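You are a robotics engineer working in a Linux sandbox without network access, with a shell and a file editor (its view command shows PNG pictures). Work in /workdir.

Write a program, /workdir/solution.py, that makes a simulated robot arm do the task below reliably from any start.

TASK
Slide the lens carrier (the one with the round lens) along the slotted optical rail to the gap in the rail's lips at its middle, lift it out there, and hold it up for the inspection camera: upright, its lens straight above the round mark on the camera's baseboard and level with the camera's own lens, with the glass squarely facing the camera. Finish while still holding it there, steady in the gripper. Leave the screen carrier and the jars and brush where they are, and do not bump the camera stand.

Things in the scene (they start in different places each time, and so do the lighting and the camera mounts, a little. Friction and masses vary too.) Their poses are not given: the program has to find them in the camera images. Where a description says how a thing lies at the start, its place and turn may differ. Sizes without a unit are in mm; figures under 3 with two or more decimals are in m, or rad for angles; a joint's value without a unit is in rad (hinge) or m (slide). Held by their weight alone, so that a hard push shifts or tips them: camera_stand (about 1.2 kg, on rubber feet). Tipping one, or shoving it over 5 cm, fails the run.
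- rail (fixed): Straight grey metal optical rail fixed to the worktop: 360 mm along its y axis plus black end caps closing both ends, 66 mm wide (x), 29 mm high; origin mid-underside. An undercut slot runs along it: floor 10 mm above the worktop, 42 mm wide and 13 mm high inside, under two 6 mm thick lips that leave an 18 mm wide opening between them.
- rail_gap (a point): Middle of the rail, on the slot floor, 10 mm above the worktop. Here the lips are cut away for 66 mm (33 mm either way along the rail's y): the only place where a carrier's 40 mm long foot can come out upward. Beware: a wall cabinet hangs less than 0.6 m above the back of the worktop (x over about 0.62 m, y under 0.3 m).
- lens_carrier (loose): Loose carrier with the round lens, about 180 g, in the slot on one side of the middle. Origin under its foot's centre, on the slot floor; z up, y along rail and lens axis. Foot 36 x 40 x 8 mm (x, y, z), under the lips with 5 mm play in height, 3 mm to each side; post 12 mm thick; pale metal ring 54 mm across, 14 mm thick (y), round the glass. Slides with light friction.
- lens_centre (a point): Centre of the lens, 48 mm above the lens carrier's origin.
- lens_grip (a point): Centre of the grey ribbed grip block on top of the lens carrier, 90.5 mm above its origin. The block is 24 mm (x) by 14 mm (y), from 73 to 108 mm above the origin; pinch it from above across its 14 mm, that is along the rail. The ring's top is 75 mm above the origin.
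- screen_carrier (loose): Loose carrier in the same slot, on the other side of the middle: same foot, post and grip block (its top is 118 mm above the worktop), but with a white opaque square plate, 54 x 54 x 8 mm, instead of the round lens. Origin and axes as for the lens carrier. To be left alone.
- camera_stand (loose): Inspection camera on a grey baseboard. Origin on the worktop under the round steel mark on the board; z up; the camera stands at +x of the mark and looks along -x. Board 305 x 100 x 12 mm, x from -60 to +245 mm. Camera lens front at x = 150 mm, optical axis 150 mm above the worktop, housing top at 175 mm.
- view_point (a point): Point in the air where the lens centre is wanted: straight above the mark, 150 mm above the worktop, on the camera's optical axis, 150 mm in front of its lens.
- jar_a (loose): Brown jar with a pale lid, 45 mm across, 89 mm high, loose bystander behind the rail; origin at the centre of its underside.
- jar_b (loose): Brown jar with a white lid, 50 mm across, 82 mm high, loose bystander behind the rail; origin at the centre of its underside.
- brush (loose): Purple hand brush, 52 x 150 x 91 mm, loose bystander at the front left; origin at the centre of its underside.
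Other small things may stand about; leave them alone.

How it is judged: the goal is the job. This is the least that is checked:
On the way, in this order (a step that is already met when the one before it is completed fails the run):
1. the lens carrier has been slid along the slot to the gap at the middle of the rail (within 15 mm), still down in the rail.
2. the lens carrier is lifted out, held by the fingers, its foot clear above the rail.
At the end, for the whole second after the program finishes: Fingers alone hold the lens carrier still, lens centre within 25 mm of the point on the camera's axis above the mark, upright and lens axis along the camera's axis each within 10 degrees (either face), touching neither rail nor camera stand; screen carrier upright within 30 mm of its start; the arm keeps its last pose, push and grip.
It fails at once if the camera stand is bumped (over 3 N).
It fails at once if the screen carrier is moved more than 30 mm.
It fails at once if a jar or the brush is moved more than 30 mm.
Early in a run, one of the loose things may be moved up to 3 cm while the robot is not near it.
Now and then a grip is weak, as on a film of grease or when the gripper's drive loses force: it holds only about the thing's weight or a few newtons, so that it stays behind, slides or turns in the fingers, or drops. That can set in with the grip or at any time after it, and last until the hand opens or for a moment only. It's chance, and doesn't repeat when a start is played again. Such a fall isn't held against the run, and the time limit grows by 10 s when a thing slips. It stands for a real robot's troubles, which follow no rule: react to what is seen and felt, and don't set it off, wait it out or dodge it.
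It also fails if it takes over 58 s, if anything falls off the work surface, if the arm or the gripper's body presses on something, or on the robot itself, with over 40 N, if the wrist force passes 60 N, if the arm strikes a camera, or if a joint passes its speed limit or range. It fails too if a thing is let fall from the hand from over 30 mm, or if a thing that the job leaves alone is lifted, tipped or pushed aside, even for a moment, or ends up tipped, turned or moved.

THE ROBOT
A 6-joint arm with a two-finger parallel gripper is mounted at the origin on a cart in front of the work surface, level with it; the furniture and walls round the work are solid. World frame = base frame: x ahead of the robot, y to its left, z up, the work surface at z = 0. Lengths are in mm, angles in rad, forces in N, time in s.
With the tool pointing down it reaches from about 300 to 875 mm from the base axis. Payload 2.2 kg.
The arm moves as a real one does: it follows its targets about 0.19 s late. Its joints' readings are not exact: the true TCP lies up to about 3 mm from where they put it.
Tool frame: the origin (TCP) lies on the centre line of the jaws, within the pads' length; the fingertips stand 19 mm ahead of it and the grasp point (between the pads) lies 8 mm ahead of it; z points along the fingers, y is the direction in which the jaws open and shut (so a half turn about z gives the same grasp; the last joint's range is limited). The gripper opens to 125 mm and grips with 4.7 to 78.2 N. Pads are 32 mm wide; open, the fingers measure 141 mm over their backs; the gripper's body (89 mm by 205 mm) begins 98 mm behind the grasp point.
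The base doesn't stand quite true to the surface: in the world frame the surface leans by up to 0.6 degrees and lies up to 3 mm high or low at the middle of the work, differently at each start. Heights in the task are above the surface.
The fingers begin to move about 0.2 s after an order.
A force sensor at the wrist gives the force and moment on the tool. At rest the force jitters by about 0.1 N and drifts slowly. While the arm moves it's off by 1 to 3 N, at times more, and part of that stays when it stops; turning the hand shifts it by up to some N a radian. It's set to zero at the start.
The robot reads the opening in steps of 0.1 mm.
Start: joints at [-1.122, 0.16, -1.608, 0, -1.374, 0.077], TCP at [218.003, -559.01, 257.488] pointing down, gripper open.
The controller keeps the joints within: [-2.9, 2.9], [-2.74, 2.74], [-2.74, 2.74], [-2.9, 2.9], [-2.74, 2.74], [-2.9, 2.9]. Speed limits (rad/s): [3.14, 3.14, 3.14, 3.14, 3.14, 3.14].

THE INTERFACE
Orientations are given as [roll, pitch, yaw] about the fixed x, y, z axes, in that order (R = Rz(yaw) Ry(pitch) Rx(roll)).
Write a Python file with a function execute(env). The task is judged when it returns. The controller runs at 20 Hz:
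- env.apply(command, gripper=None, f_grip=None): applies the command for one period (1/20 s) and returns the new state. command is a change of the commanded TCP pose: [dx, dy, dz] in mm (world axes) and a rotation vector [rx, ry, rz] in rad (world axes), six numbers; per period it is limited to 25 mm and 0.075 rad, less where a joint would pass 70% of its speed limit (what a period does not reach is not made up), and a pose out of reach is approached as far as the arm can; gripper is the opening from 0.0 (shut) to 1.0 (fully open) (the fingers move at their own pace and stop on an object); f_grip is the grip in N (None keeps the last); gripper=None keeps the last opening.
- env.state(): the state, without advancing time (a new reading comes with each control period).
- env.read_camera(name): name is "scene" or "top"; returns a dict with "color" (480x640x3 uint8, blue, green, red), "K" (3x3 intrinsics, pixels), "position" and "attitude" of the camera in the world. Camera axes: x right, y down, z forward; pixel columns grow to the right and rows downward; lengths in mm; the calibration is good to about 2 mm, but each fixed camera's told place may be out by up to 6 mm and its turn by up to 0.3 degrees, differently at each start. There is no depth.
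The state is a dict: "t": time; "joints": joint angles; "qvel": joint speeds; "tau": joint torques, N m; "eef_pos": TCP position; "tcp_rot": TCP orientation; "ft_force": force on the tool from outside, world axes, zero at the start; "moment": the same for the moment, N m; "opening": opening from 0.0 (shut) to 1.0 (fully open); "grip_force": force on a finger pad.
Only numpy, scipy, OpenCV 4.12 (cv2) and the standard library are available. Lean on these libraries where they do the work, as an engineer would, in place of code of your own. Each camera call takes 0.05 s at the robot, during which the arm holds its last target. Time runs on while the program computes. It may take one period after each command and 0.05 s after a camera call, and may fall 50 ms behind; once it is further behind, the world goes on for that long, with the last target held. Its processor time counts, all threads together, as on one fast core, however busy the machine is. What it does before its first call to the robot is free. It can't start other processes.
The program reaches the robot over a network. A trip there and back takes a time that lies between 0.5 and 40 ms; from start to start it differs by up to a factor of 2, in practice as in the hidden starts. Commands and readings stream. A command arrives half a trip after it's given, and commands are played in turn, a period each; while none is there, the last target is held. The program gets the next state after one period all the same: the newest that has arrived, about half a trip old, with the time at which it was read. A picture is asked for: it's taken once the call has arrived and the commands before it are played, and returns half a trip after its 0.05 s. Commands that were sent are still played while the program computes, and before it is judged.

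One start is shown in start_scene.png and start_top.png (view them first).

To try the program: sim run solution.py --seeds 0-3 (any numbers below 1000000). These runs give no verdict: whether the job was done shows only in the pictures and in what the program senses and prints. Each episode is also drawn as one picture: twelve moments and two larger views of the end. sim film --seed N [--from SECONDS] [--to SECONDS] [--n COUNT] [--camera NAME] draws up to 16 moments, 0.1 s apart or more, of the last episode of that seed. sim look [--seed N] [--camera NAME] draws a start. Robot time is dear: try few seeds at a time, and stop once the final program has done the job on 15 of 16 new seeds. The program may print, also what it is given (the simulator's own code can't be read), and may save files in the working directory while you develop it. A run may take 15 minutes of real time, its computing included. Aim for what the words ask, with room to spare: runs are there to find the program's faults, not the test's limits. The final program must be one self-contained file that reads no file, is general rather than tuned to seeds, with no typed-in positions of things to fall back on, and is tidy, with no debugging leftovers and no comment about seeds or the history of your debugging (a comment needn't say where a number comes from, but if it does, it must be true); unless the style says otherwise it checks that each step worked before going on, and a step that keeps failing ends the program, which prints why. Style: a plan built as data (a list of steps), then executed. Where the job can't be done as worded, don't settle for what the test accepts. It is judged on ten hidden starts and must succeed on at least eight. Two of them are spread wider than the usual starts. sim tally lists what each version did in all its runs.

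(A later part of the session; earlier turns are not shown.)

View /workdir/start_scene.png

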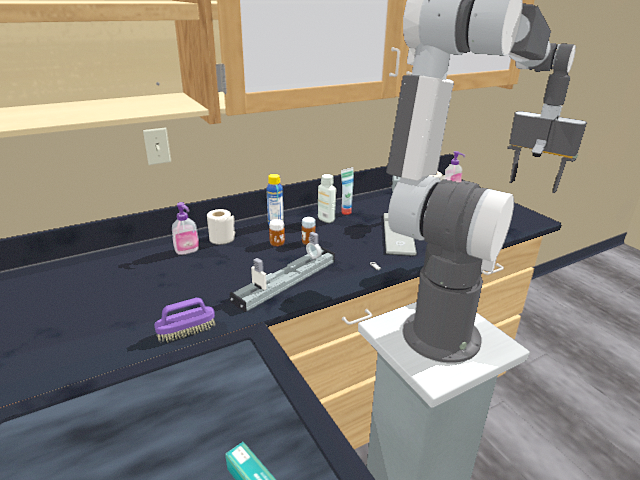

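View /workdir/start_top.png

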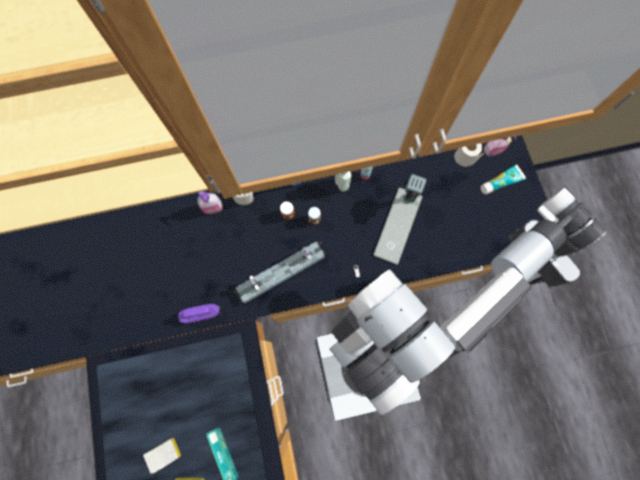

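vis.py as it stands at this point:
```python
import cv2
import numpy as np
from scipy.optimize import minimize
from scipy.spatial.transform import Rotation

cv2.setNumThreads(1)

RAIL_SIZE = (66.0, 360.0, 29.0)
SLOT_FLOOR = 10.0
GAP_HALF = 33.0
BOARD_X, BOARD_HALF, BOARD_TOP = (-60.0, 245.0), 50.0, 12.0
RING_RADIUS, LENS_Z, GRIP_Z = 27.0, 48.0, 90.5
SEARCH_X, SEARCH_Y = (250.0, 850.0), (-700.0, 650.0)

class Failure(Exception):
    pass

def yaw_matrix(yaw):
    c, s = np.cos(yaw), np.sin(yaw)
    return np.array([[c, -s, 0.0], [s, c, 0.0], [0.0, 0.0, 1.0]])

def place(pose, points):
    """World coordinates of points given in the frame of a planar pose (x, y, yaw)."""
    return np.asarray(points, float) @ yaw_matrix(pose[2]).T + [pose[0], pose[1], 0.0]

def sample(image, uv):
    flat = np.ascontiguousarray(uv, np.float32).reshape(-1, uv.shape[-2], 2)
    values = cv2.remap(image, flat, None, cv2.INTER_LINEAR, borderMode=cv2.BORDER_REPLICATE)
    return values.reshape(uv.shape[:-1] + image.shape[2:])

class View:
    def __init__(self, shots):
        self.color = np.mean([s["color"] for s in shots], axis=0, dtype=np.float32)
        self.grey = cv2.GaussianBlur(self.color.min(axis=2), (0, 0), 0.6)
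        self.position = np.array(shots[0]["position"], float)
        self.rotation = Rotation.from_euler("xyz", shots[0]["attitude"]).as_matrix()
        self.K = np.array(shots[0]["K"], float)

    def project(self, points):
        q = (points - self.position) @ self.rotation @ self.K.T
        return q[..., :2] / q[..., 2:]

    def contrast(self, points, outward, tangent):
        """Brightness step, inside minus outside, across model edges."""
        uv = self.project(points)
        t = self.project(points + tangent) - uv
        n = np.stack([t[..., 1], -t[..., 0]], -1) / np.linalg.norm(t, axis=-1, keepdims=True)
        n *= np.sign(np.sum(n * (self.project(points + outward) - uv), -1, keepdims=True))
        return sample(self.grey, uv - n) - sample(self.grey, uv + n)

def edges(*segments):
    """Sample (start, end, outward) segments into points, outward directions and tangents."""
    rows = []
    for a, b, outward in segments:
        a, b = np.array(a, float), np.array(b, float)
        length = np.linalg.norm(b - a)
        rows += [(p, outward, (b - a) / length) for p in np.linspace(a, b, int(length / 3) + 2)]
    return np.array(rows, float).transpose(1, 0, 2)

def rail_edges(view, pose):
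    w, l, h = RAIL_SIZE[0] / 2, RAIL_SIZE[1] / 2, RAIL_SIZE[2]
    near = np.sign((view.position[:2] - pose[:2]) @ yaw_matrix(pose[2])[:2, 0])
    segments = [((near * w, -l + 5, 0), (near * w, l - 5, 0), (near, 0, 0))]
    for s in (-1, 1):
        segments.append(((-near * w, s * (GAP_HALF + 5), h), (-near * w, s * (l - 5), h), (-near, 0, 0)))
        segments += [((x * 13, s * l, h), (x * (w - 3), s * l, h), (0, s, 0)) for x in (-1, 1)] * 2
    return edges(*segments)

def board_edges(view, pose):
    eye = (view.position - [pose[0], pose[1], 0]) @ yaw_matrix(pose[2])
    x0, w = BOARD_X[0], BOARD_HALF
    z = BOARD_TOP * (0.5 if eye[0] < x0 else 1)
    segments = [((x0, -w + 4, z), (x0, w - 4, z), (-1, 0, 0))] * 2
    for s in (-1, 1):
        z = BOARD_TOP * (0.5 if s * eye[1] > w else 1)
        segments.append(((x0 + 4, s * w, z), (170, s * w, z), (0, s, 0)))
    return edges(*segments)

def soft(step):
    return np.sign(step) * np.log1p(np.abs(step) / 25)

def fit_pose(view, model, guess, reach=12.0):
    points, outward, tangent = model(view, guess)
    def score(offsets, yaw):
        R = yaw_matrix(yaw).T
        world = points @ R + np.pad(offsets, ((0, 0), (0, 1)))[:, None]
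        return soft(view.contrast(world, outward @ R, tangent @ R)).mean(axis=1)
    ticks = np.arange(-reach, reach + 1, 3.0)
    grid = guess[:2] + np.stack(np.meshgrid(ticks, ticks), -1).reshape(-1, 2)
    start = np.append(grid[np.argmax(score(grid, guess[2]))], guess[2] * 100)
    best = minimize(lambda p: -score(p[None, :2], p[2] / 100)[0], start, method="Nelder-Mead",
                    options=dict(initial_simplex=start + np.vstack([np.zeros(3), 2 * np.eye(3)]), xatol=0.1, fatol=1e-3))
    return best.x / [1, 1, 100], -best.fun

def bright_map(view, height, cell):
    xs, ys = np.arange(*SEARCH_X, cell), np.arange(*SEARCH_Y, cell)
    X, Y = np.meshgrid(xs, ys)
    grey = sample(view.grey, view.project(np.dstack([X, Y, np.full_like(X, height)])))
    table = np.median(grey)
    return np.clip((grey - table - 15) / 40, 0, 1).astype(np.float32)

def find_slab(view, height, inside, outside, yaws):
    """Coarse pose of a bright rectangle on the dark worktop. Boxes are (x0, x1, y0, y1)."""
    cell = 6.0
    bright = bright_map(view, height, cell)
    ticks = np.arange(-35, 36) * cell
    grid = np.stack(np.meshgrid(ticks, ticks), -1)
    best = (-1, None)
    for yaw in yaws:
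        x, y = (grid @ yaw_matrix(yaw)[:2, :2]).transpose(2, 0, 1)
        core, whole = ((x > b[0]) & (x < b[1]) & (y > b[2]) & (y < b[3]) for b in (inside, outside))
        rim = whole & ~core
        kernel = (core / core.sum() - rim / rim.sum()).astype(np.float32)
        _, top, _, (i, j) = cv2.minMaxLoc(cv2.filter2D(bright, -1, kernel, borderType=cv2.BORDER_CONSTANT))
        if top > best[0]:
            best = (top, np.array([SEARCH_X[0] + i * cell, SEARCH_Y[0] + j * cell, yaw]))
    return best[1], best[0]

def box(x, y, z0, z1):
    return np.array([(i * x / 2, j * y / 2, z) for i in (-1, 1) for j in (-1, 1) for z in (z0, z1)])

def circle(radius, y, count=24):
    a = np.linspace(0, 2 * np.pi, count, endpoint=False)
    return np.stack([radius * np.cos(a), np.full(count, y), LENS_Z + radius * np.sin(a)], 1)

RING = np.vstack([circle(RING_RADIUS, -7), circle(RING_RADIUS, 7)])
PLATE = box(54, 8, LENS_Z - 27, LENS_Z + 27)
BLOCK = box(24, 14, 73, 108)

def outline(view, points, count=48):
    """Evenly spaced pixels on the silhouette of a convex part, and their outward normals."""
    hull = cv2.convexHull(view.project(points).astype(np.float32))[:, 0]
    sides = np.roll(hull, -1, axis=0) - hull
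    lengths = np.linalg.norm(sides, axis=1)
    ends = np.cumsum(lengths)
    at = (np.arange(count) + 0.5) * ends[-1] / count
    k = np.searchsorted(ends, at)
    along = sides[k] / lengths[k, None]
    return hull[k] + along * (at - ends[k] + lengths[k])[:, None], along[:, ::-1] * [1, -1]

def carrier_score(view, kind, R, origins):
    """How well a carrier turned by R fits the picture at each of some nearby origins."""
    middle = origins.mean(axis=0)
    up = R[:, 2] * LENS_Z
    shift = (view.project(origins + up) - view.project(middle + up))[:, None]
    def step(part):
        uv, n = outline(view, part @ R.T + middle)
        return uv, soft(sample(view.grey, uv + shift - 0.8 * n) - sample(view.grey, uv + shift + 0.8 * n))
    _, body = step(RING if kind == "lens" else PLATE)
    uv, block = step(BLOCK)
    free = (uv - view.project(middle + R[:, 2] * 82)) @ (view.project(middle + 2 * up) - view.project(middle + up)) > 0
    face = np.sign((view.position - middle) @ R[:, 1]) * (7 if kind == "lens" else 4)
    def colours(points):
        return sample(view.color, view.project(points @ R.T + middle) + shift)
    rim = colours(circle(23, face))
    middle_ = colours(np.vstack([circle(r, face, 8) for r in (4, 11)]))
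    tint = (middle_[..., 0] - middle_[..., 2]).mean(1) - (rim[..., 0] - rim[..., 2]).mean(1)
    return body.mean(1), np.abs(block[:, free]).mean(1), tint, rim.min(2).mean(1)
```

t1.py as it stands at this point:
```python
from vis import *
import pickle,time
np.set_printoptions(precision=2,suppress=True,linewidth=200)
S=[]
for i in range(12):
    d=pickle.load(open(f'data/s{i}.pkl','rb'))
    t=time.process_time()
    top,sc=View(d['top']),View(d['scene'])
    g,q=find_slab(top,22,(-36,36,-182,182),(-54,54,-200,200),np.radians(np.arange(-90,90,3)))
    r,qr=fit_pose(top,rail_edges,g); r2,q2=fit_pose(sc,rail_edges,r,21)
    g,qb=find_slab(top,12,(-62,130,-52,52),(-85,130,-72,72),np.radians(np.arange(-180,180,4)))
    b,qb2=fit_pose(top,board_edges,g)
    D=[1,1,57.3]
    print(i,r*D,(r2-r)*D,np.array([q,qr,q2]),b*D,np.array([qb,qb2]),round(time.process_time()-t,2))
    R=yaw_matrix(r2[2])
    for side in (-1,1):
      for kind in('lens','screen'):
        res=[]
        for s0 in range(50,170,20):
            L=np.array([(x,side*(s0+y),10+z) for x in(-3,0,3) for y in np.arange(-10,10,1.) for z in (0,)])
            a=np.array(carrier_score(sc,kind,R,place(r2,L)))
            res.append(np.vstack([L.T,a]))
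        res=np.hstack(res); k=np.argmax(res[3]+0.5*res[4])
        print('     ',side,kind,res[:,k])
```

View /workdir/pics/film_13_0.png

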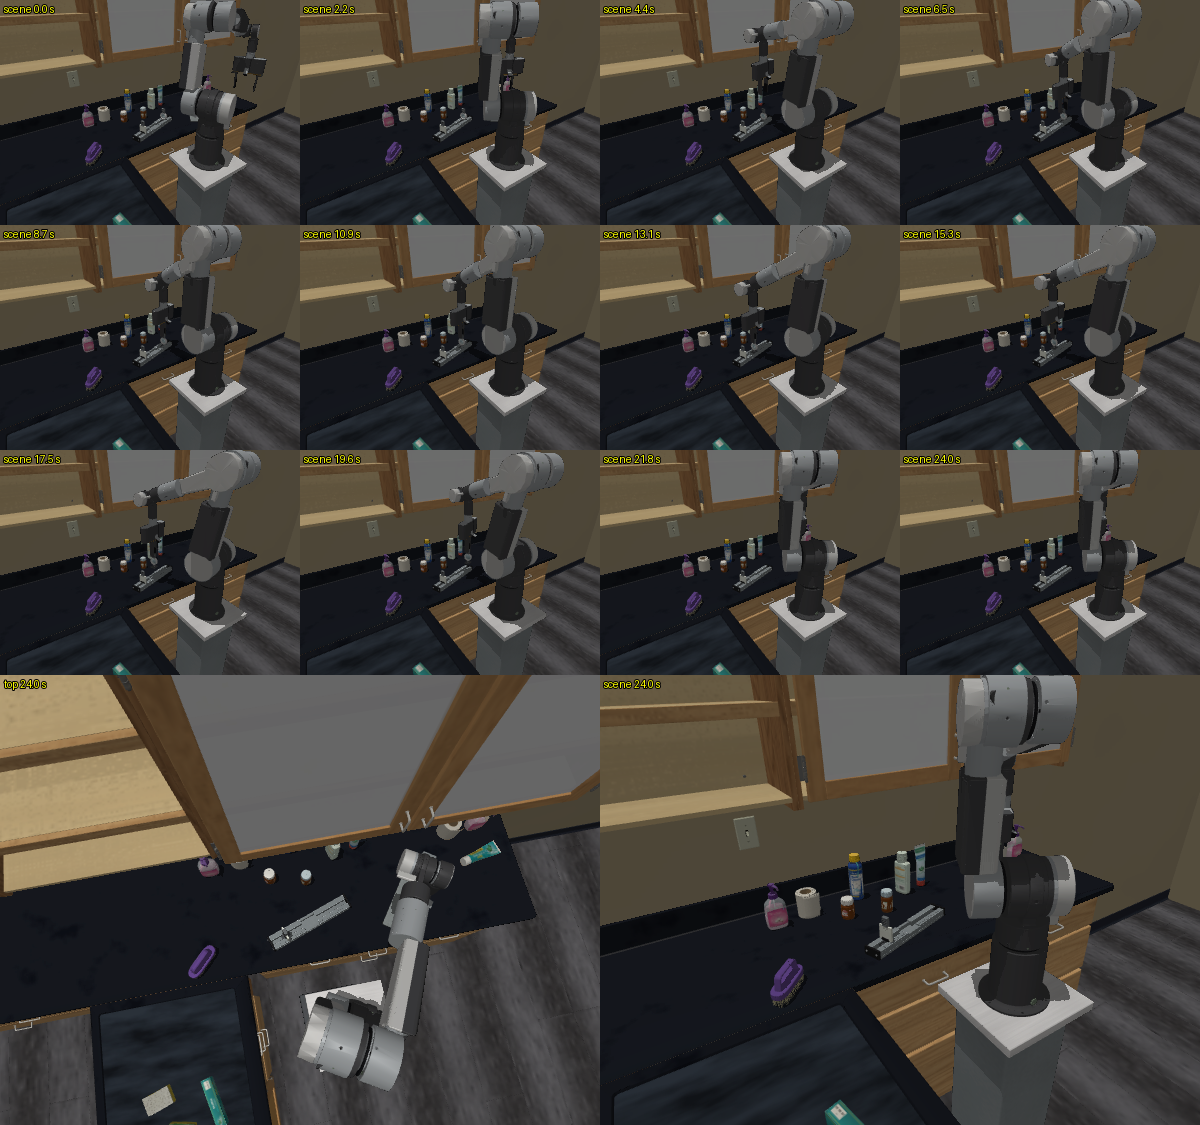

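```bash
cd /workdir; cat > solution.py <<'E'
"""Slide the lens carrier to the rail's gap, lift it out and hold it before the inspection camera.

Lengths are in mm, angles in rad, forces in N. A planar pose is (x, y, yaw) in the world.
The job is the list PLAN at the end of the file; every step checks its own result.
"""
from collections import Counter, namedtuple

import cv2
import numpy as np
from scipy.optimize import least_squares, minimize
from scipy.spatial.transform import Rotation

cv2.setNumThreads(1)

# The things, each in its own frame.
RAIL_WIDTH, RAIL_LENGTH, RAIL_HEIGHT = 66.0, 360.0, 29.0
SLOT_FLOOR, GAP_HALF = 10.0, 33.0
BOARD_END, BOARD_HALF, BOARD_TOP, VIEW_HEIGHT = -60.0, 50.0, 12.0, 150.0
RING_RADIUS, LENS_Z, GRIP_Z, BLOCK_THICKNESS = 27.0, 48.0, 90.5, 14.0

# The robot and the room.
PERIOD, JAW_RANGE, GRASP_AHEAD = 0.05, 125.0, 8.0
WRIST_BEHIND, WRIST_RADIUS, WRIST_HOUSING = 355.0, 45.0, 125.0
WRIST_MIN_REACH = 285.0
CABINET = [(585.0, -900.0, 330.0), (555.0, -325.0, -215.0)]  # doors, handles: front x, y from, y to
WORKTOP_X, WORKTOP_Y = (250.0, 850.0), (-700.0, 650.0)

# How the job is done.
JAWS_READY, GRIP_TOUCH, GRIP_HOLD = 56.0, 8.0, 30.0
HOVER, SLIDE_RISE, CLEAR_RISE, CARRY_HEIGHT = 55.0, 2.0, 27.0, 135.0
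SLIP_LIMIT = 5.0
UP = np.array([0.0, 0.0, 1.0])


class Failure(Exception):
    """A step did not work."""


class Blocked(Failure):
    """The hand met more force than the move allows."""


class Slipped(Failure):
    """The carrier is no longer firmly where it was gripped."""


# ---------------------------------------------------------------- geometry

def yaw_matrix(yaw):
    return Rotation.from_euler("z", yaw).as_matrix()


def place(pose, points):
    """World coordinates of points given in the frame of a planar pose."""
    return np.asarray(points, float) @ yaw_matrix(pose[2]).T + [pose[0], pose[1], 0.0]


def local(pose, points):
    """The inverse of place."""
    return (np.asarray(points, float) - [pose[0], pose[1], 0.0]) @ yaw_matrix(pose[2])


def forward(yaw):
    """Of a yaw and its half turn, the one that points away from the robot."""
    return (yaw + np.pi / 2) % np.pi - np.pi / 2


def lattice(xs, ys, zs):
    return np.stack(np.meshgrid(xs, ys, zs), -1).reshape(-1, 3).astype(float)


def circle(radius, y, count=24):
    a = np.linspace(0, 2 * np.pi, count, endpoint=False)
    return np.stack([radius * np.cos(a), np.full(count, y), LENS_Z + radius * np.sin(a)], 1)


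RING = np.vstack([circle(RING_RADIUS, -7), circle(RING_RADIUS, 7)])
PLATE = lattice((-27, 27), (-4, 4), (LENS_Z - 27, LENS_Z + 27))
BLOCK = lattice((-12, 12), (-7, 7), (73, 108))


def hand_pose(origin, yaw, lean):
    """TCP position and rotation that pinch an upright carrier, the hand leaning about the jaw axis."""
    rotation = Rotation.from_euler("xyz", [np.pi, -lean, yaw])
    return origin + GRIP_Z * UP - rotation.apply(GRASP_AHEAD * UP), rotation


def wrist_room(position, rotation):
    """The wrist's clearance from the wall cabinet and from the inner limit of its reach."""
    wrist = (position - rotation.apply(WRIST_BEHIND * UP))[:2]
    reach = np.linalg.norm(wrist)
    heading = np.arctan2(wrist[1], wrist[0]) + np.arcsin(min(1.0, WRIST_RADIUS / reach))
    ahead, left = yaw_matrix(heading)[:2, :2].T
    x, y = (wrist + WRIST_RADIUS * ahead + np.outer(np.linspace(-WRIST_RADIUS, WRIST_HOUSING, 6), left)).T
    cabinet = min(np.maximum(front - x, np.maximum(y0 - y, y - y1)).min() for front, y0, y1 in CABINET)
    return min(cabinet, reach - WRIST_MIN_REACH + 20)


def choose_lean(carrier_poses):
    """The smallest lean of the hand that leaves the wrist room at every (origin, yaw) given."""
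    leans = np.radians(np.arange(0, 36, 2.5))
    room = [min(wrist_room(*hand_pose(*pose, lean)) for pose in carrier_poses) for lean in leans]
    return leans[np.argmax(np.minimum(room, 20.0))]


# ---------------------------------------------------------------- vision

def sample(image, uv):
    rows = np.ascontiguousarray(uv, np.float32).reshape(-1, uv.shape[-2], 2)
    values = cv2.remap(image, rows, None, cv2.INTER_LINEAR, borderMode=cv2.BORDER_REPLICATE)
    return values.reshape(uv.shape[:-1] + image.shape[2:])


class View:
    """The mean of a few pictures from one camera; shift corrects the camera's told position."""

    def __init__(self, shots, shift=0.0):
        self.color = np.mean([s["color"] for s in shots], axis=0, dtype=np.float32)
        blue, green, red = cv2.split(self.color)
        self.pale = cv2.GaussianBlur(np.minimum(np.minimum(blue, green), red), (0, 0), 0.6)
        self.position = np.array(shots[0]["position"], float) + shift
        self.rotation = Rotation.from_euler("xyz", shots[0]["attitude"]).as_matrix()
        self.K = np.array(shots[0]["K"], float)

    def project(self, points):
        q = (points - self.position) @ self.rotation @ self.K.T
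        return q[..., :2] / q[..., 2:]

    def edge(self, uv, normal):
        """How much paler the picture is behind a pixel than ahead of it, on a flattened scale."""
        step = sample(self.pale, uv - normal) - sample(self.pale, uv + normal)
        return np.sign(step) * np.log1p(np.abs(step) / 25)


def find_slab(view, height, inside, outside, yaws):
    """Rough pose of a pale rectangle on the dark worktop. The boxes are (x0, x1, y0, y1)."""
    cell = 6.0
    X, Y = np.meshgrid(np.arange(*WORKTOP_X, cell), np.arange(*WORKTOP_Y, cell))
    pale = sample(view.pale, view.project(np.dstack([X, Y, np.full_like(X, height)])))
    mask = np.clip((pale - np.median(pale) - 15) / 40, 0, 1)
    ticks = np.arange(-35, 36) * cell
    grid = np.dstack(np.meshgrid(ticks, ticks))
    matches = []
    for yaw in yaws:
        x, y = (grid @ yaw_matrix(yaw)[:2, :2]).transpose(2, 0, 1)
        core, whole = ((x > b[0]) & (x < b[1]) & (y > b[2]) & (y < b[3]) for b in (inside, outside))
        rim = whole & ~core
        kernel = (core / core.sum() - rim / rim.sum()).astype(np.float32)
        _, score, _, (i, j) = cv2.minMaxLoc(cv2.filter2D(mask, -1, kernel, borderType=cv2.BORDER_CONSTANT))
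        matches.append((score, X[j, i], Y[j, i], yaw))
    return np.array(max(matches)[1:])


def rail_edges(eye):
    """The rail's edges that border on dark, seen from eye, as (start, end, outward)."""
    w, l, h, near = RAIL_WIDTH / 2, RAIL_LENGTH / 2, RAIL_HEIGHT, np.sign(eye[0])
    edges = [((near * w, 5 - l, 0), (near * w, l - 5, 0), (near, 0, 0))]
    for s in (-1, 1):
        edges.append(((-near * w, s * (GAP_HALF + 5), h), (-near * w, s * (l - 5), h), (-near, 0, 0)))
        edges += 2 * [((x * 13, s * l, h), (x * (w - 3), s * l, h), (0, s, 0)) for x in (-1, 1)]
    return edges


def board_edges(eye):
    """The baseboard's edges round the mark; the camera hides its other end."""
    w = BOARD_HALF
    z = BOARD_TOP / (2 if eye[0] < BOARD_END else 1)
    edges = 2 * [((BOARD_END, 4 - w, z), (BOARD_END, w - 4, z), (-1, 0, 0))]
    for s in (-1, 1):
        z = BOARD_TOP / (2 if s * eye[1] > w else 1)
        edges.append(((BOARD_END + 4, s * w, z), (170, s * w, z), (0, s, 0)))
    return edges


def fit_edges(view, name, model, guess, reach):
    """Refine a planar pose by laying the model's edges on those of the picture."""
    points, normals = [], []
    for a, b, outward in np.array(model(local(guess, view.position)), float):
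        ua, ub, uo = view.project(place(guess, [a, b, a + outward]))
        normal = (ub - ua)[::-1] * [1, -1] / np.linalg.norm(ub - ua)
        line = np.linspace(a, b, int(np.linalg.norm(b - a) / 3) + 2)
        points.extend(line)
        normals.extend([normal * np.sign(normal @ (uo - ua))] * len(line))
    points, normals = np.array(points), np.array(normals)

    def score(pose, offsets=np.zeros((1, 3))):
        return view.edge(view.project(place(pose, points) + offsets[:, None]), normals).mean(axis=1)

    ticks = np.arange(-reach, reach + 1, 3.0)
    offsets = lattice(ticks, ticks, [0])
    scale = np.array([1.0, 1.0, 100.0])
    start = (guess + offsets[np.argmax(score(guess, offsets))]) * scale
    best = minimize(lambda p: -score(p / scale)[0], start, method="Nelder-Mead",
                    options=dict(initial_simplex=start + 2 * np.eye(4, 3, -1), xatol=0.1, fatol=1e-3))
    if -best.fun < 0.6:
        raise Failure(f"the {name} is not clearly seen (edge score {-best.fun:.2f})")
    return best.x / scale


def find_rail(view):
    guess = find_slab(view, 22, (-36, 36, -182, 182), (-54, 54, -200, 200), np.radians(np.arange(-90, 90, 3)))
    return fit_edges(view, "rail", rail_edges, guess, 12)


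def find_stand(view):
    guess = find_slab(view, BOARD_TOP, (-62, 160, -52, 52), (-85, 160, -72, 72), np.radians(np.arange(-180, 180, 4)))
    return fit_edges(view, "camera stand", board_edges, guess, 12)


def triangulate(views, sightings):
    """The point near the worktop that best agrees with where each camera puts it."""
    rays = [(p - v.position) / np.linalg.norm(p - v.position) for v, p in zip(views, sightings)]

    def misfit(point):
        across = [np.cross(point - p, ray) / 4.0 for p, ray in zip(sightings, rays)]
        return np.append(across, point[2] / 2.0)

    return least_squares(misfit, sightings[0]).x


def silhouette(view, points, count=48):
    """Evenly spaced pixels round a convex part, and their outward normals."""
    hull = cv2.convexHull(view.project(points).astype(np.float32))[:, 0]
    sides = np.roll(hull, -1, axis=0) - hull
    lengths = np.linalg.norm(sides, axis=1)
    ends = np.cumsum(lengths)
    at = (np.arange(count) + 0.5) * ends[-1] / count
    k = np.searchsorted(ends, at)
    along = sides[k] / lengths[k, None]
    return hull[k] + along * (at - ends[k] + lengths[k])[:, None], along[:, ::-1] * [1, -1]


def match_carrier(view, body, yaw, origins, block_seen=True):
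    """Best of some nearby origins for an upright carrier whose body is RING or PLATE: (score, origin)."""
    R, middle = yaw_matrix(yaw), origins.mean(axis=0)
    shifts = (view.project(origins + LENS_Z * UP) - view.project(middle + LENS_Z * UP))[:, None]
    uv, normal = silhouette(view, body @ R.T + middle)
    score = view.edge(uv + shifts, 0.8 * normal).mean(axis=1)
    if block_seen:
        uv, normal = silhouette(view, BLOCK @ R.T + middle)
        free = uv[:, 1] < view.project(middle + 82 * UP)[1]
        score += 0.4 * np.abs(view.edge(uv[free] + shifts, 0.8 * normal[free])).mean(axis=1)

    # The glass is bluer than its ring, while the plate is the same colour all over.
    face = np.sign((view.position - middle) @ R[:, 1]) * body[:, 1].max()

    def blueness(points):
        colours = sample(view.color, view.project(points @ R.T + middle) + shifts)
        return np.median(colours[..., 0] - colours[..., 2], axis=1)

    tint = blueness(np.vstack([circle(4, face, 6), circle(11, face, 10)])) - blueness(circle(23, face))
    score += 0.03 * np.clip(tint, -5, 10) if body is RING else -0.03 * np.minimum(np.abs(tint), 10)
    best = np.argmax(score)
    return score[best], origins[best]


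def match_on_rail(view, body, rail, start, stop):
    """Best match for a carrier standing in the slot between two places along the rail."""
    patch = lattice((-3, -1.5, 0, 1.5, 3), np.arange(-10, 10), [SLOT_FLOOR])
    matches = [match_carrier(view, body, rail[2], place(rail, patch + [0, y, 0]))
               for y in np.arange(min(start, stop) + 10, max(start, stop), 20)]
    return max(matches, key=lambda match: match[0])


def find_lens_side(view, rail):
    """Which half of the rail, -1 or 1, holds the lens carrier rather than the screen."""
    lens, screen = ({s: match_on_rail(view, body, rail, 40 * s, 165 * s)[0] for s in (-1, 1)} for body in (RING, PLATE))
    lead = (lens[1] + screen[-1]) - (lens[-1] + screen[1])
    if abs(lead) < 0.2:
        raise Failure("cannot tell the lens carrier from the screen carrier")
    return np.sign(lead)


# ---------------------------------------------------------------- the arm

class Arm:
    """Smooth, force-guarded moves. position and rotation follow the commanded TCP pose."""

    def __init__(self, env):
        self.env = env
        self.state = env.state()
        self.position, self.rotation = self.measured()
        self.zero = np.zeros(3)
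        self.force = np.zeros(3)
        self.holding = False

    def measured(self):
        return np.array(self.state["eef_pos"], float), Rotation.from_euler("xyz", self.state["tcp_rot"])

    @property
    def opening(self):
        return self.state["opening"] * JAW_RANGE

    def step(self, shift=np.zeros(3), turn=np.zeros(3), jaws=None, grip=None):
        gripper = None if jaws is None else jaws / JAW_RANGE
        self.state = self.env.apply(np.append(shift, turn), gripper=gripper, f_grip=grip)
        self.position = self.position + shift
        self.rotation = Rotation.from_rotvec(turn) * self.rotation
        self.force = (self.force + self.state["ft_force"] - self.zero) / 2
        if self.holding and self.opening < BLOCK_THICKNESS - 3:
            raise Slipped("the carrier has left the fingers")

    def give(self, axes):
        """A small shift along the given axes that eases a contact force."""
        axes = np.reshape(axes, (-1, 3))
        push = axes @ self.force
        return np.clip(0.05 * (push - np.clip(push, -3.5, 3.5)), -0.25, 0.25) @ axes

    def move(self, position, rotation=None, speed=200.0, limit=25.0, soft=(), jaws=None):
        """Go straight to a pose, giving way along the soft axes; stop if the force passes limit."""
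        shift = position - self.position
        turn = np.zeros(3) if rotation is None else (rotation * self.rotation.inv()).as_rotvec()
        seconds = max(1.5 * np.linalg.norm(shift) / speed, 1.5 * np.linalg.norm(turn), 0.3)
        u = np.linspace(0, 1, int(np.ceil(seconds / PERIOD)) + 1)
        for share in np.diff(u * u * (3 - 2 * u)):
            self.step(share * shift + self.give(soft), share * turn, jaws)
            self.guard(limit)

    def guard(self, limit):
        force = np.linalg.norm(self.force)
        if force > limit:
            self.step(np.clip(self.measured()[0] - self.position, -20, 20))
            raise Blocked(f"the hand met {force:.1f} N")

    def settle(self, limit=25.0, soft=()):
        """Wait until the arm has caught up with its target."""
        trail = []
        while len(trail) < 6 or (len(trail) < 24 and np.linalg.norm(trail[-1] - trail[-3]) > 0.25):
            self.step(self.give(soft))
            self.guard(limit)
            trail.append(self.measured()[0])

    def arrive(self, position, rotation, **how):
        """Move, then take out what is left between the measured pose and the wanted one."""
        self.move(position, rotation, **how)
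        self.settle()
        self.position, self.rotation = self.measured()
        if np.linalg.norm(position - self.position) > 1.5:
            self.move(position, rotation)
            self.settle()
        miss = np.linalg.norm(position - self.measured()[0])
        if miss > 5:
            raise Failure(f"the arm stopped {miss:.0f} mm short of its goal")

    def mean_force(self, periods=5):
        readings = []
        for _ in range(periods):
            self.step()
            readings.append(self.state["ft_force"] - self.zero)
        return np.mean(readings, axis=0)

    def tare(self):
        self.zero = self.zero + self.mean_force()
        self.force = np.zeros(3)

    def release(self):
        self.holding = False
        for _ in range(12):
            self.step(jaws=JAWS_READY, grip=GRIP_HOLD)


# ---------------------------------------------------------------- the job

class Job:
    """What is known about the scene, and the steps that act on it."""

    def __init__(self, env):
        self.env, self.arm = env, Arm(env)
        self.shifts = {"scene": np.zeros(3), "top": np.zeros(3)}
        self.rail = self.stand = None  # planar poses
        self.stretch = None  # the part of the rail to search for the lens carrier
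        self.lens = None  # the carrier's origin before it is gripped
        self.lean = 0.0
        self.in_hand = None  # where the scene camera sees the gripped carrier, from where the hand has it
        self.floor = None  # TCP height with the gripped carrier on the slot floor

    def look(self, camera):
        return View([self.env.read_camera(camera) for _ in range(2)], self.shifts[camera])

    def pose(self, origin, yaw=None):
        return hand_pose(origin, self.rail[2] if yaw is None else yaw, self.lean)

    def held(self):
        """Origin and yaw of the carrier, if it sits in the hand as intended."""
        position, rotation = self.arm.measured()
        yaw = rotation.as_euler("xyz")[2]
        return position + rotation.apply(GRASP_AHEAD * UP) - GRIP_Z * UP, yaw

    def shown(self):
        """Origin and yaw of the carrier before the camera."""
        return place(self.stand, [0, 0, VIEW_HEIGHT - LENS_Z]), forward(self.stand[2] + np.pi / 2)

    def rail_axes(self):
        return yaw_matrix(self.rail[2]).T

    def find_lens(self, view):
        score, self.lens = match_on_rail(view, RING, self.rail, *self.stretch)
        print("lens", score, local(self.rail, self.lens))
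        if score < 0.8:
            raise Failure(f"the lens carrier is not seen in the rail (score {score:.2f})")

    def plan_lean(self):
        gap = np.append(place(self.rail, [0, 0, SLOT_FLOOR]), self.rail[2])
        route = np.linspace(gap, np.append(*self.shown()), 6)
        self.lean = choose_lean([(self.lens, self.rail[2])] + [(p[:3], p[3]) for p in route])
        print("lean", np.degrees(self.lean))

    def slip(self):
        """How far the scene camera sees the carrier moved in the fingers, in the carrier's frame."""
        origin, yaw = self.held()
        R = yaw_matrix(yaw)
        expected = origin + R @ self.in_hand
        offsets = lattice(np.arange(-12, 13), [0], np.arange(-36, 7))
        score, seen = match_carrier(self.look("scene"), RING, yaw, expected + offsets @ R.T, block_seen=False)
        print("slip", score, (seen - expected) @ R)
        if score < 0.5:
            raise Slipped("the lens is not seen below the fingers")
        return (seen - expected) @ R

    def check_hold(self):
        slip = np.linalg.norm(self.slip())
        if slip > SLIP_LIMIT:
            raise Slipped(f"the carrier has moved {slip:.0f} mm in the fingers")

    def survey(self):
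        """Find the rail, the stand and the lens carrier, and bring the two cameras into agreement."""
        self.shifts = dict.fromkeys(self.shifts, np.zeros(3))
        top, scene = self.look("top"), self.look("scene")
        from_top = find_rail(top)
        from_scene = fit_edges(scene, "rail", rail_edges, from_top, 30)
        sightings = [np.append(pose[:2], 0.0) for pose in (from_top, from_scene)]
        middle = np.append(triangulate([top, scene], sightings)[:2], 0.0)
        self.rail = np.append(middle[:2], forward((from_top[2] + from_scene[2]) / 2))
        for name, view, sighting in zip(("top", "scene"), (top, scene), sightings):
            self.shifts[name] = middle - sighting
            view.position += self.shifts[name]
        self.stand = find_stand(top)
        side = find_lens_side(scene, self.rail)
        self.stretch = (-30 * side, 165 * side)
        print("survey", self.rail, self.stand, self.shifts)
        self.find_lens(scene)

    def approach(self):
        """Hover over the carrier with open jaws, and look again in case it has been moved."""
        self.plan_lean()
        position, rotation = self.pose(self.lens + HOVER * UP)
        if np.linalg.norm((position - self.arm.position)[:2]) > 150:
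            self.arm.move(np.append(position[:2], self.arm.position[2]), rotation, speed=450, limit=35, jaws=JAWS_READY)
        self.arm.arrive(position, rotation, limit=35, jaws=JAWS_READY)
        self.find_lens(self.look("scene"))
        self.stand = find_stand(self.look("top"))
        self.plan_lean()
        self.arm.tare()

    def grip(self):
        """Lower the jaws round the grip block and close them gently."""
        arm = self.arm
        above = self.pose(self.lens + HOVER * UP)
        if np.linalg.norm(above[0] - arm.position) > 4:
            arm.move(*above)
        arm.move(*self.pose(self.lens), speed=80, limit=8)
        arm.settle(limit=8)
        arm.tare()
        along = self.rail_axes()[1]
        for jaws in np.arange(JAWS_READY, 0, -3.5):
            arm.step(arm.give(along), jaws=jaws, grip=GRIP_TOUCH)
        for grip in 4 * [GRIP_TOUCH] + 7 * [GRIP_HOLD]:
            arm.step(arm.give(along), jaws=0.0, grip=grip)
        if abs(arm.opening - BLOCK_THICKNESS) > 2:
            raise Failure(f"the jaws closed to {arm.opening:.1f} mm, not on the grip block")
        origin, yaw = self.held()
        patch = lattice(np.arange(-4, 5), np.arange(-18, 19), [SLOT_FLOOR]) + [0, local(self.rail, origin)[1], 0]
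        score, seen = match_carrier(self.look("scene"), RING, yaw, place(self.rail, patch), block_seen=False)
        if score < 0.5:
            raise Failure("the lens is not seen below the fingers")
        self.in_hand = (seen - origin) @ yaw_matrix(yaw)
        print("in hand", score, self.in_hand)
        self.floor = arm.position[2]
        arm.holding = True

    def slide(self):
        """Take the weight off the foot and run the carrier along the slot to the middle."""
        arm, (across, along, _) = self.arm, self.rail_axes()
        travel = -(local(self.rail, self.held()[0])[1] + self.in_hand[1])
        arm.move(np.append(arm.position[:2], self.floor + SLIDE_RISE))
        arm.move(arm.position + travel * along, speed=90, limit=15, soft=(across, UP))
        arm.settle(soft=(across, UP))
        self.check_hold()
        miss = local(self.rail, self.held()[0])[1] + self.in_hand[1]
        if abs(miss) > 4:
            raise Failure(f"the carrier stopped {miss:.0f} mm from the middle of the gap")

    def lift(self):
        """Feel the foot up through the gap; if it meets a lip, try a little to either side."""
        arm, (across, along, _) = self.arm, self.rail_axes()
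        start = arm.position
        for offset in (0, 9, -9):
            if offset:
                arm.move(np.append(arm.position[:2], start[2]), limit=45)
                arm.move(start + offset * along, speed=40, soft=across)
            try:
                arm.move(arm.position + 10 * UP, speed=14, limit=8, soft=across)
                arm.move(np.append(arm.position[:2], self.floor + CLEAR_RISE), speed=35, limit=8, soft=across)
                arm.settle(limit=8)
                break
            except Blocked:
                continue
        else:
            raise Blocked("the foot does not come up through the gap")
        self.check_hold()
        print("weight", arm.mean_force())

    def raise_clear(self):
        """Rise until the foot is above the screen carrier and the jars."""
        self.arm.move(self.arm.position + (CARRY_HEIGHT - self.held()[0][2]) * UP, speed=180)
        self.arm.settle()
        self.check_hold()

    def present(self):
        """Carry the lens to the point above the mark, facing the camera."""
        arm = self.arm
        origin, yaw = self.shown()
        origin = origin - self.in_hand[1] * self.rail_axes()[1]
        position, rotation = self.pose(origin, yaw)
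        arm.move(np.append(position[:2], arm.position[2]), rotation, speed=280)
        arm.arrive(position, rotation, speed=100)
        print("final", arm.mean_force(), arm.opening, arm.state["grip_force"], arm.measured()[0] - position)

    def let_go(self):
        """Stand the carrier back in the slot if it is still in the hand, open the jaws and back off."""
        arm = self.arm
        if arm.holding and arm.opening > BLOCK_THICKNESS - 3:
            try:
                sunk = max(0.0, -self.slip()[2])
                arm.move(np.append(arm.position[:2], min(arm.position[2], self.floor + sunk)), speed=60, limit=6)
                arm.settle(limit=6)
            except Failure:
                pass
        arm.release()
        arm.move(np.append(arm.position[:2], max(arm.position[2], self.pose(self.lens + HOVER * UP)[0][2])), limit=45)
        arm.settle()
        self.find_lens(self.look("scene"))


# ---------------------------------------------------------------- the plan

Step = namedtuple("Step", "name action recovery resume")

PLAN = [
    Step("survey", Job.survey, None, "survey"),
    Step("approach", Job.approach, None, "approach"),
    Step("grip", Job.grip, Job.let_go, "approach"),
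    Step("slide", Job.slide, Job.let_go, "approach"),
    Step("lift", Job.lift, Job.let_go, "approach"),
    Step("raise", Job.raise_clear, Job.let_go, "approach"),
    Step("present", Job.present, Job.let_go, "approach"),
]
MAX_TRIES = 3


def execute(env):
    job, failures = Job(env), Counter()
    names = [step.name for step in PLAN]
    index = 0
    while index < len(PLAN):
        step = PLAN[index]
        try:
            step.action(job)
            print(step.name, job.arm.state["t"])
            index += 1
        except Failure as failure:
            print(f"{step.name} failed: {failure}")
            failures[step.name] += 1
            if failures[step.name] == MAX_TRIES:
                print(f"Stopping: {step.name} keeps failing.")
                return
            try:
                if step.recovery:
                    step.recovery(job)
            except Failure as reason:
                print(f"Stopping: no recovery, {reason}.")
                return
            index = names.index(step.resume)
    print("Done: the lens is held before the camera.")
E
cat > rec.txt <<'E'


_execute = execute
def execute(env):
    import pickle
    np.set_printoptions(precision=2, suppress=True, linewidth=200)
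    class P:
        log=[]; pics=[]
        def state(s): return env.state()
        def apply(s,*a,**k):
            r=env.apply(*a,**k); s.log.append(r); return r
        def read_camera(s,n):
            r=env.read_camera(n); s.pics.append((n,env.state(),r)); return r
    p=P()
    try: _execute(p)
    finally:
        for i in range(20): p.apply(np.zeros(6))
        s=p.log[-1]; print('after 1s',round(s['opening']*125,1),round(s['grip_force'],1),s['ft_force'],s['joints'])
        p.read_camera('top');p.read_camera('scene')
        k='%d'%(p.pics[0][2]['position'][0]*1000); print('key',k)
        pickle.dump((p.log,p.pics),open('data/r_%s.pkl'%k,'wb'))
E
cat > t2.py <<'E'
from solution import *
import pickle,time
np.set_printoptions(precision=2,suppress=True,linewidth=200)
for i in range(12):
    d=pickle.load(open(f'data/s{i}.pkl','rb'))
    class E:
        def state(s): return d['state']
        def read_camera(s,n): return d[n][0]
    j=Job(E()); t=time.process_time(); j.survey(); j.plan_lean()
    print(i,'room',wrist_room(*j.pose(j.lens)),wrist_room(*j.pose(place(j.rail,[0,0,10]))),wrist_room(*j.pose(*j.shown())),time.process_time()-t)
E
python3 t2.py
```

```text
survey [438.53  77.45   0.32] [ 386.4  -281.53   -0.63] {'scene': array([7.22, 1.49, 0.  ]), 'top': array([-3.85, -3.59,  0.  ])}
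lens 1.9405837 [  -0. -111.   10.]
lean 0.0
0 room 64.64502466690453 90.90888047615869 66.12474539690015 0.3559410099999998
survey [423.7  254.99   0.16] [ 434.96 -124.73   -1.05] {'scene': array([-2.69,  3.74,  0.  ]), 'top': array([-0.04, -2.47,  0.  ])}
lens 1.5375329 [  1.5 120.   10. ]
lean 0.0
1 room 115.69544676685359 98.3992041756984 77.73189157516725 0.3458688999999999
survey [509.03 170.8    0.11] [ 410.45 -198.46   -0.77] {'scene': array([13.63, -6.  ,  0.  ]), 'top': array([-3.52,  1.08,  0.  ])}
lens 1.9146148 [ -1.5 -95.   10. ]
lean 2.5
2 room 28.2582658764004 32.34974245307524 79.83587161041612 0.36925538999999996
survey [463.78 271.4    0.42] [ 386.11 -273.01   -0.69] {'scene': array([-1.42, -3.33,  0.  ]), 'top': array([1.61, 3.34, 0.  ])}
lens 1.5375576 [  1.5 106.   10. ]
lean 0.0
3 room 99.81002335433709 58.52099668110384 67.7182927422761 0.36467501
survey [469.13 172.24   0.13] [ 432.54 -253.56   -0.62] {'scene': array([-6.8 ,  1.92,  0.  ]), 'top': array([2.34, 0.49, 0.  ])}
lens 1.6402313 [   3. -100.   10.]
lean 0.0
4 room 45.233250971058965 55.946083737353774 42.9614142798921 0.36675144000000026
survey [394.47 153.69   0.22] [ 381.29 -335.74   -0.67] {'scene': array([-5.33,  0.26,  0.  ]), 'top': array([2.38, 1.49, 0.  ])}
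lens 1.429404 [  3. 104.  10.]
lean 0.0
5 room 146.40891282043947 129.87342396643618 63.46652361439101 0.36297369
survey [419.87 162.79   0.47] [ 508.81 -366.82   -0.65] {'scene': array([-8.99,  2.18,  0.  ]), 'top': array([3.47, 1.02, 0.  ])}
lens 1.5822376 [  1.5 116.   10. ]
lean 17.5
6 room 82.36319446671018 76.93076339027647 25.742403582090787 0.3423122000000003
survey [470.13 105.36   0.36] [ 548.25 -260.05   -0.75] {'scene': array([ 8.82, -1.04,  0.  ]), 'top': array([-3.44, -2.03,  0.  ])}
lens 1.3279432 [  3. 104.  10.]
lean 32.5
7 room 22.77577384425871 24.80398174641499 24.875871736236377 0.38010779900000013
survey [501.09 162.7    0.42] [ 444.96 -227.88   -0.71] {'scene': array([-10.99,   3.4 ,   0.  ]), 'top': array([3.38, 0.54, 0.  ])}
lens 1.8216171 [   1.5 -127.    10. ]
lean 7.499999999999999
8 room 23.27648874734075 68.29051842387844 43.81355510874846 0.3906733899999999
survey [499.13 149.14   0.41] [ 533.04 -378.07   -0.62] {'scene': array([ 8.69, -1.67,  0.  ]), 'top': array([-3.15, -1.42,  0.  ])}
lens 1.5244446 [   3. -126.   10.]
lean 27.5
9 room 134.62533285063557 90.07321714247212 27.72313836938929 0.38359597
survey [473.91 148.58   0.15] [ 431.36 -241.94   -0.7 ] {'scene': array([-4.88,  4.65,  0.  ]), 'top': array([ 0.46, -2.27,  0.  ])}
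lens 1.6013291 [   0. -112.   10.]
lean 0.0
10 room 42.099851615224 52.25452415547511 45.44568123023299 0.37530617999999993
survey [410.62 267.46   0.11] [ 392.71 -350.57   -1.12] {'scene': array([ 3.26, -2.7 ,  0.  ]), 'top': array([-0.51,  1.45,  0.  ])}
lens 1.8523171 [  3. -96.  10.]
lean 0.0
11 room 99.64275087198371 111.16854487451457 51.31373079042527 0.35037816999999993
```

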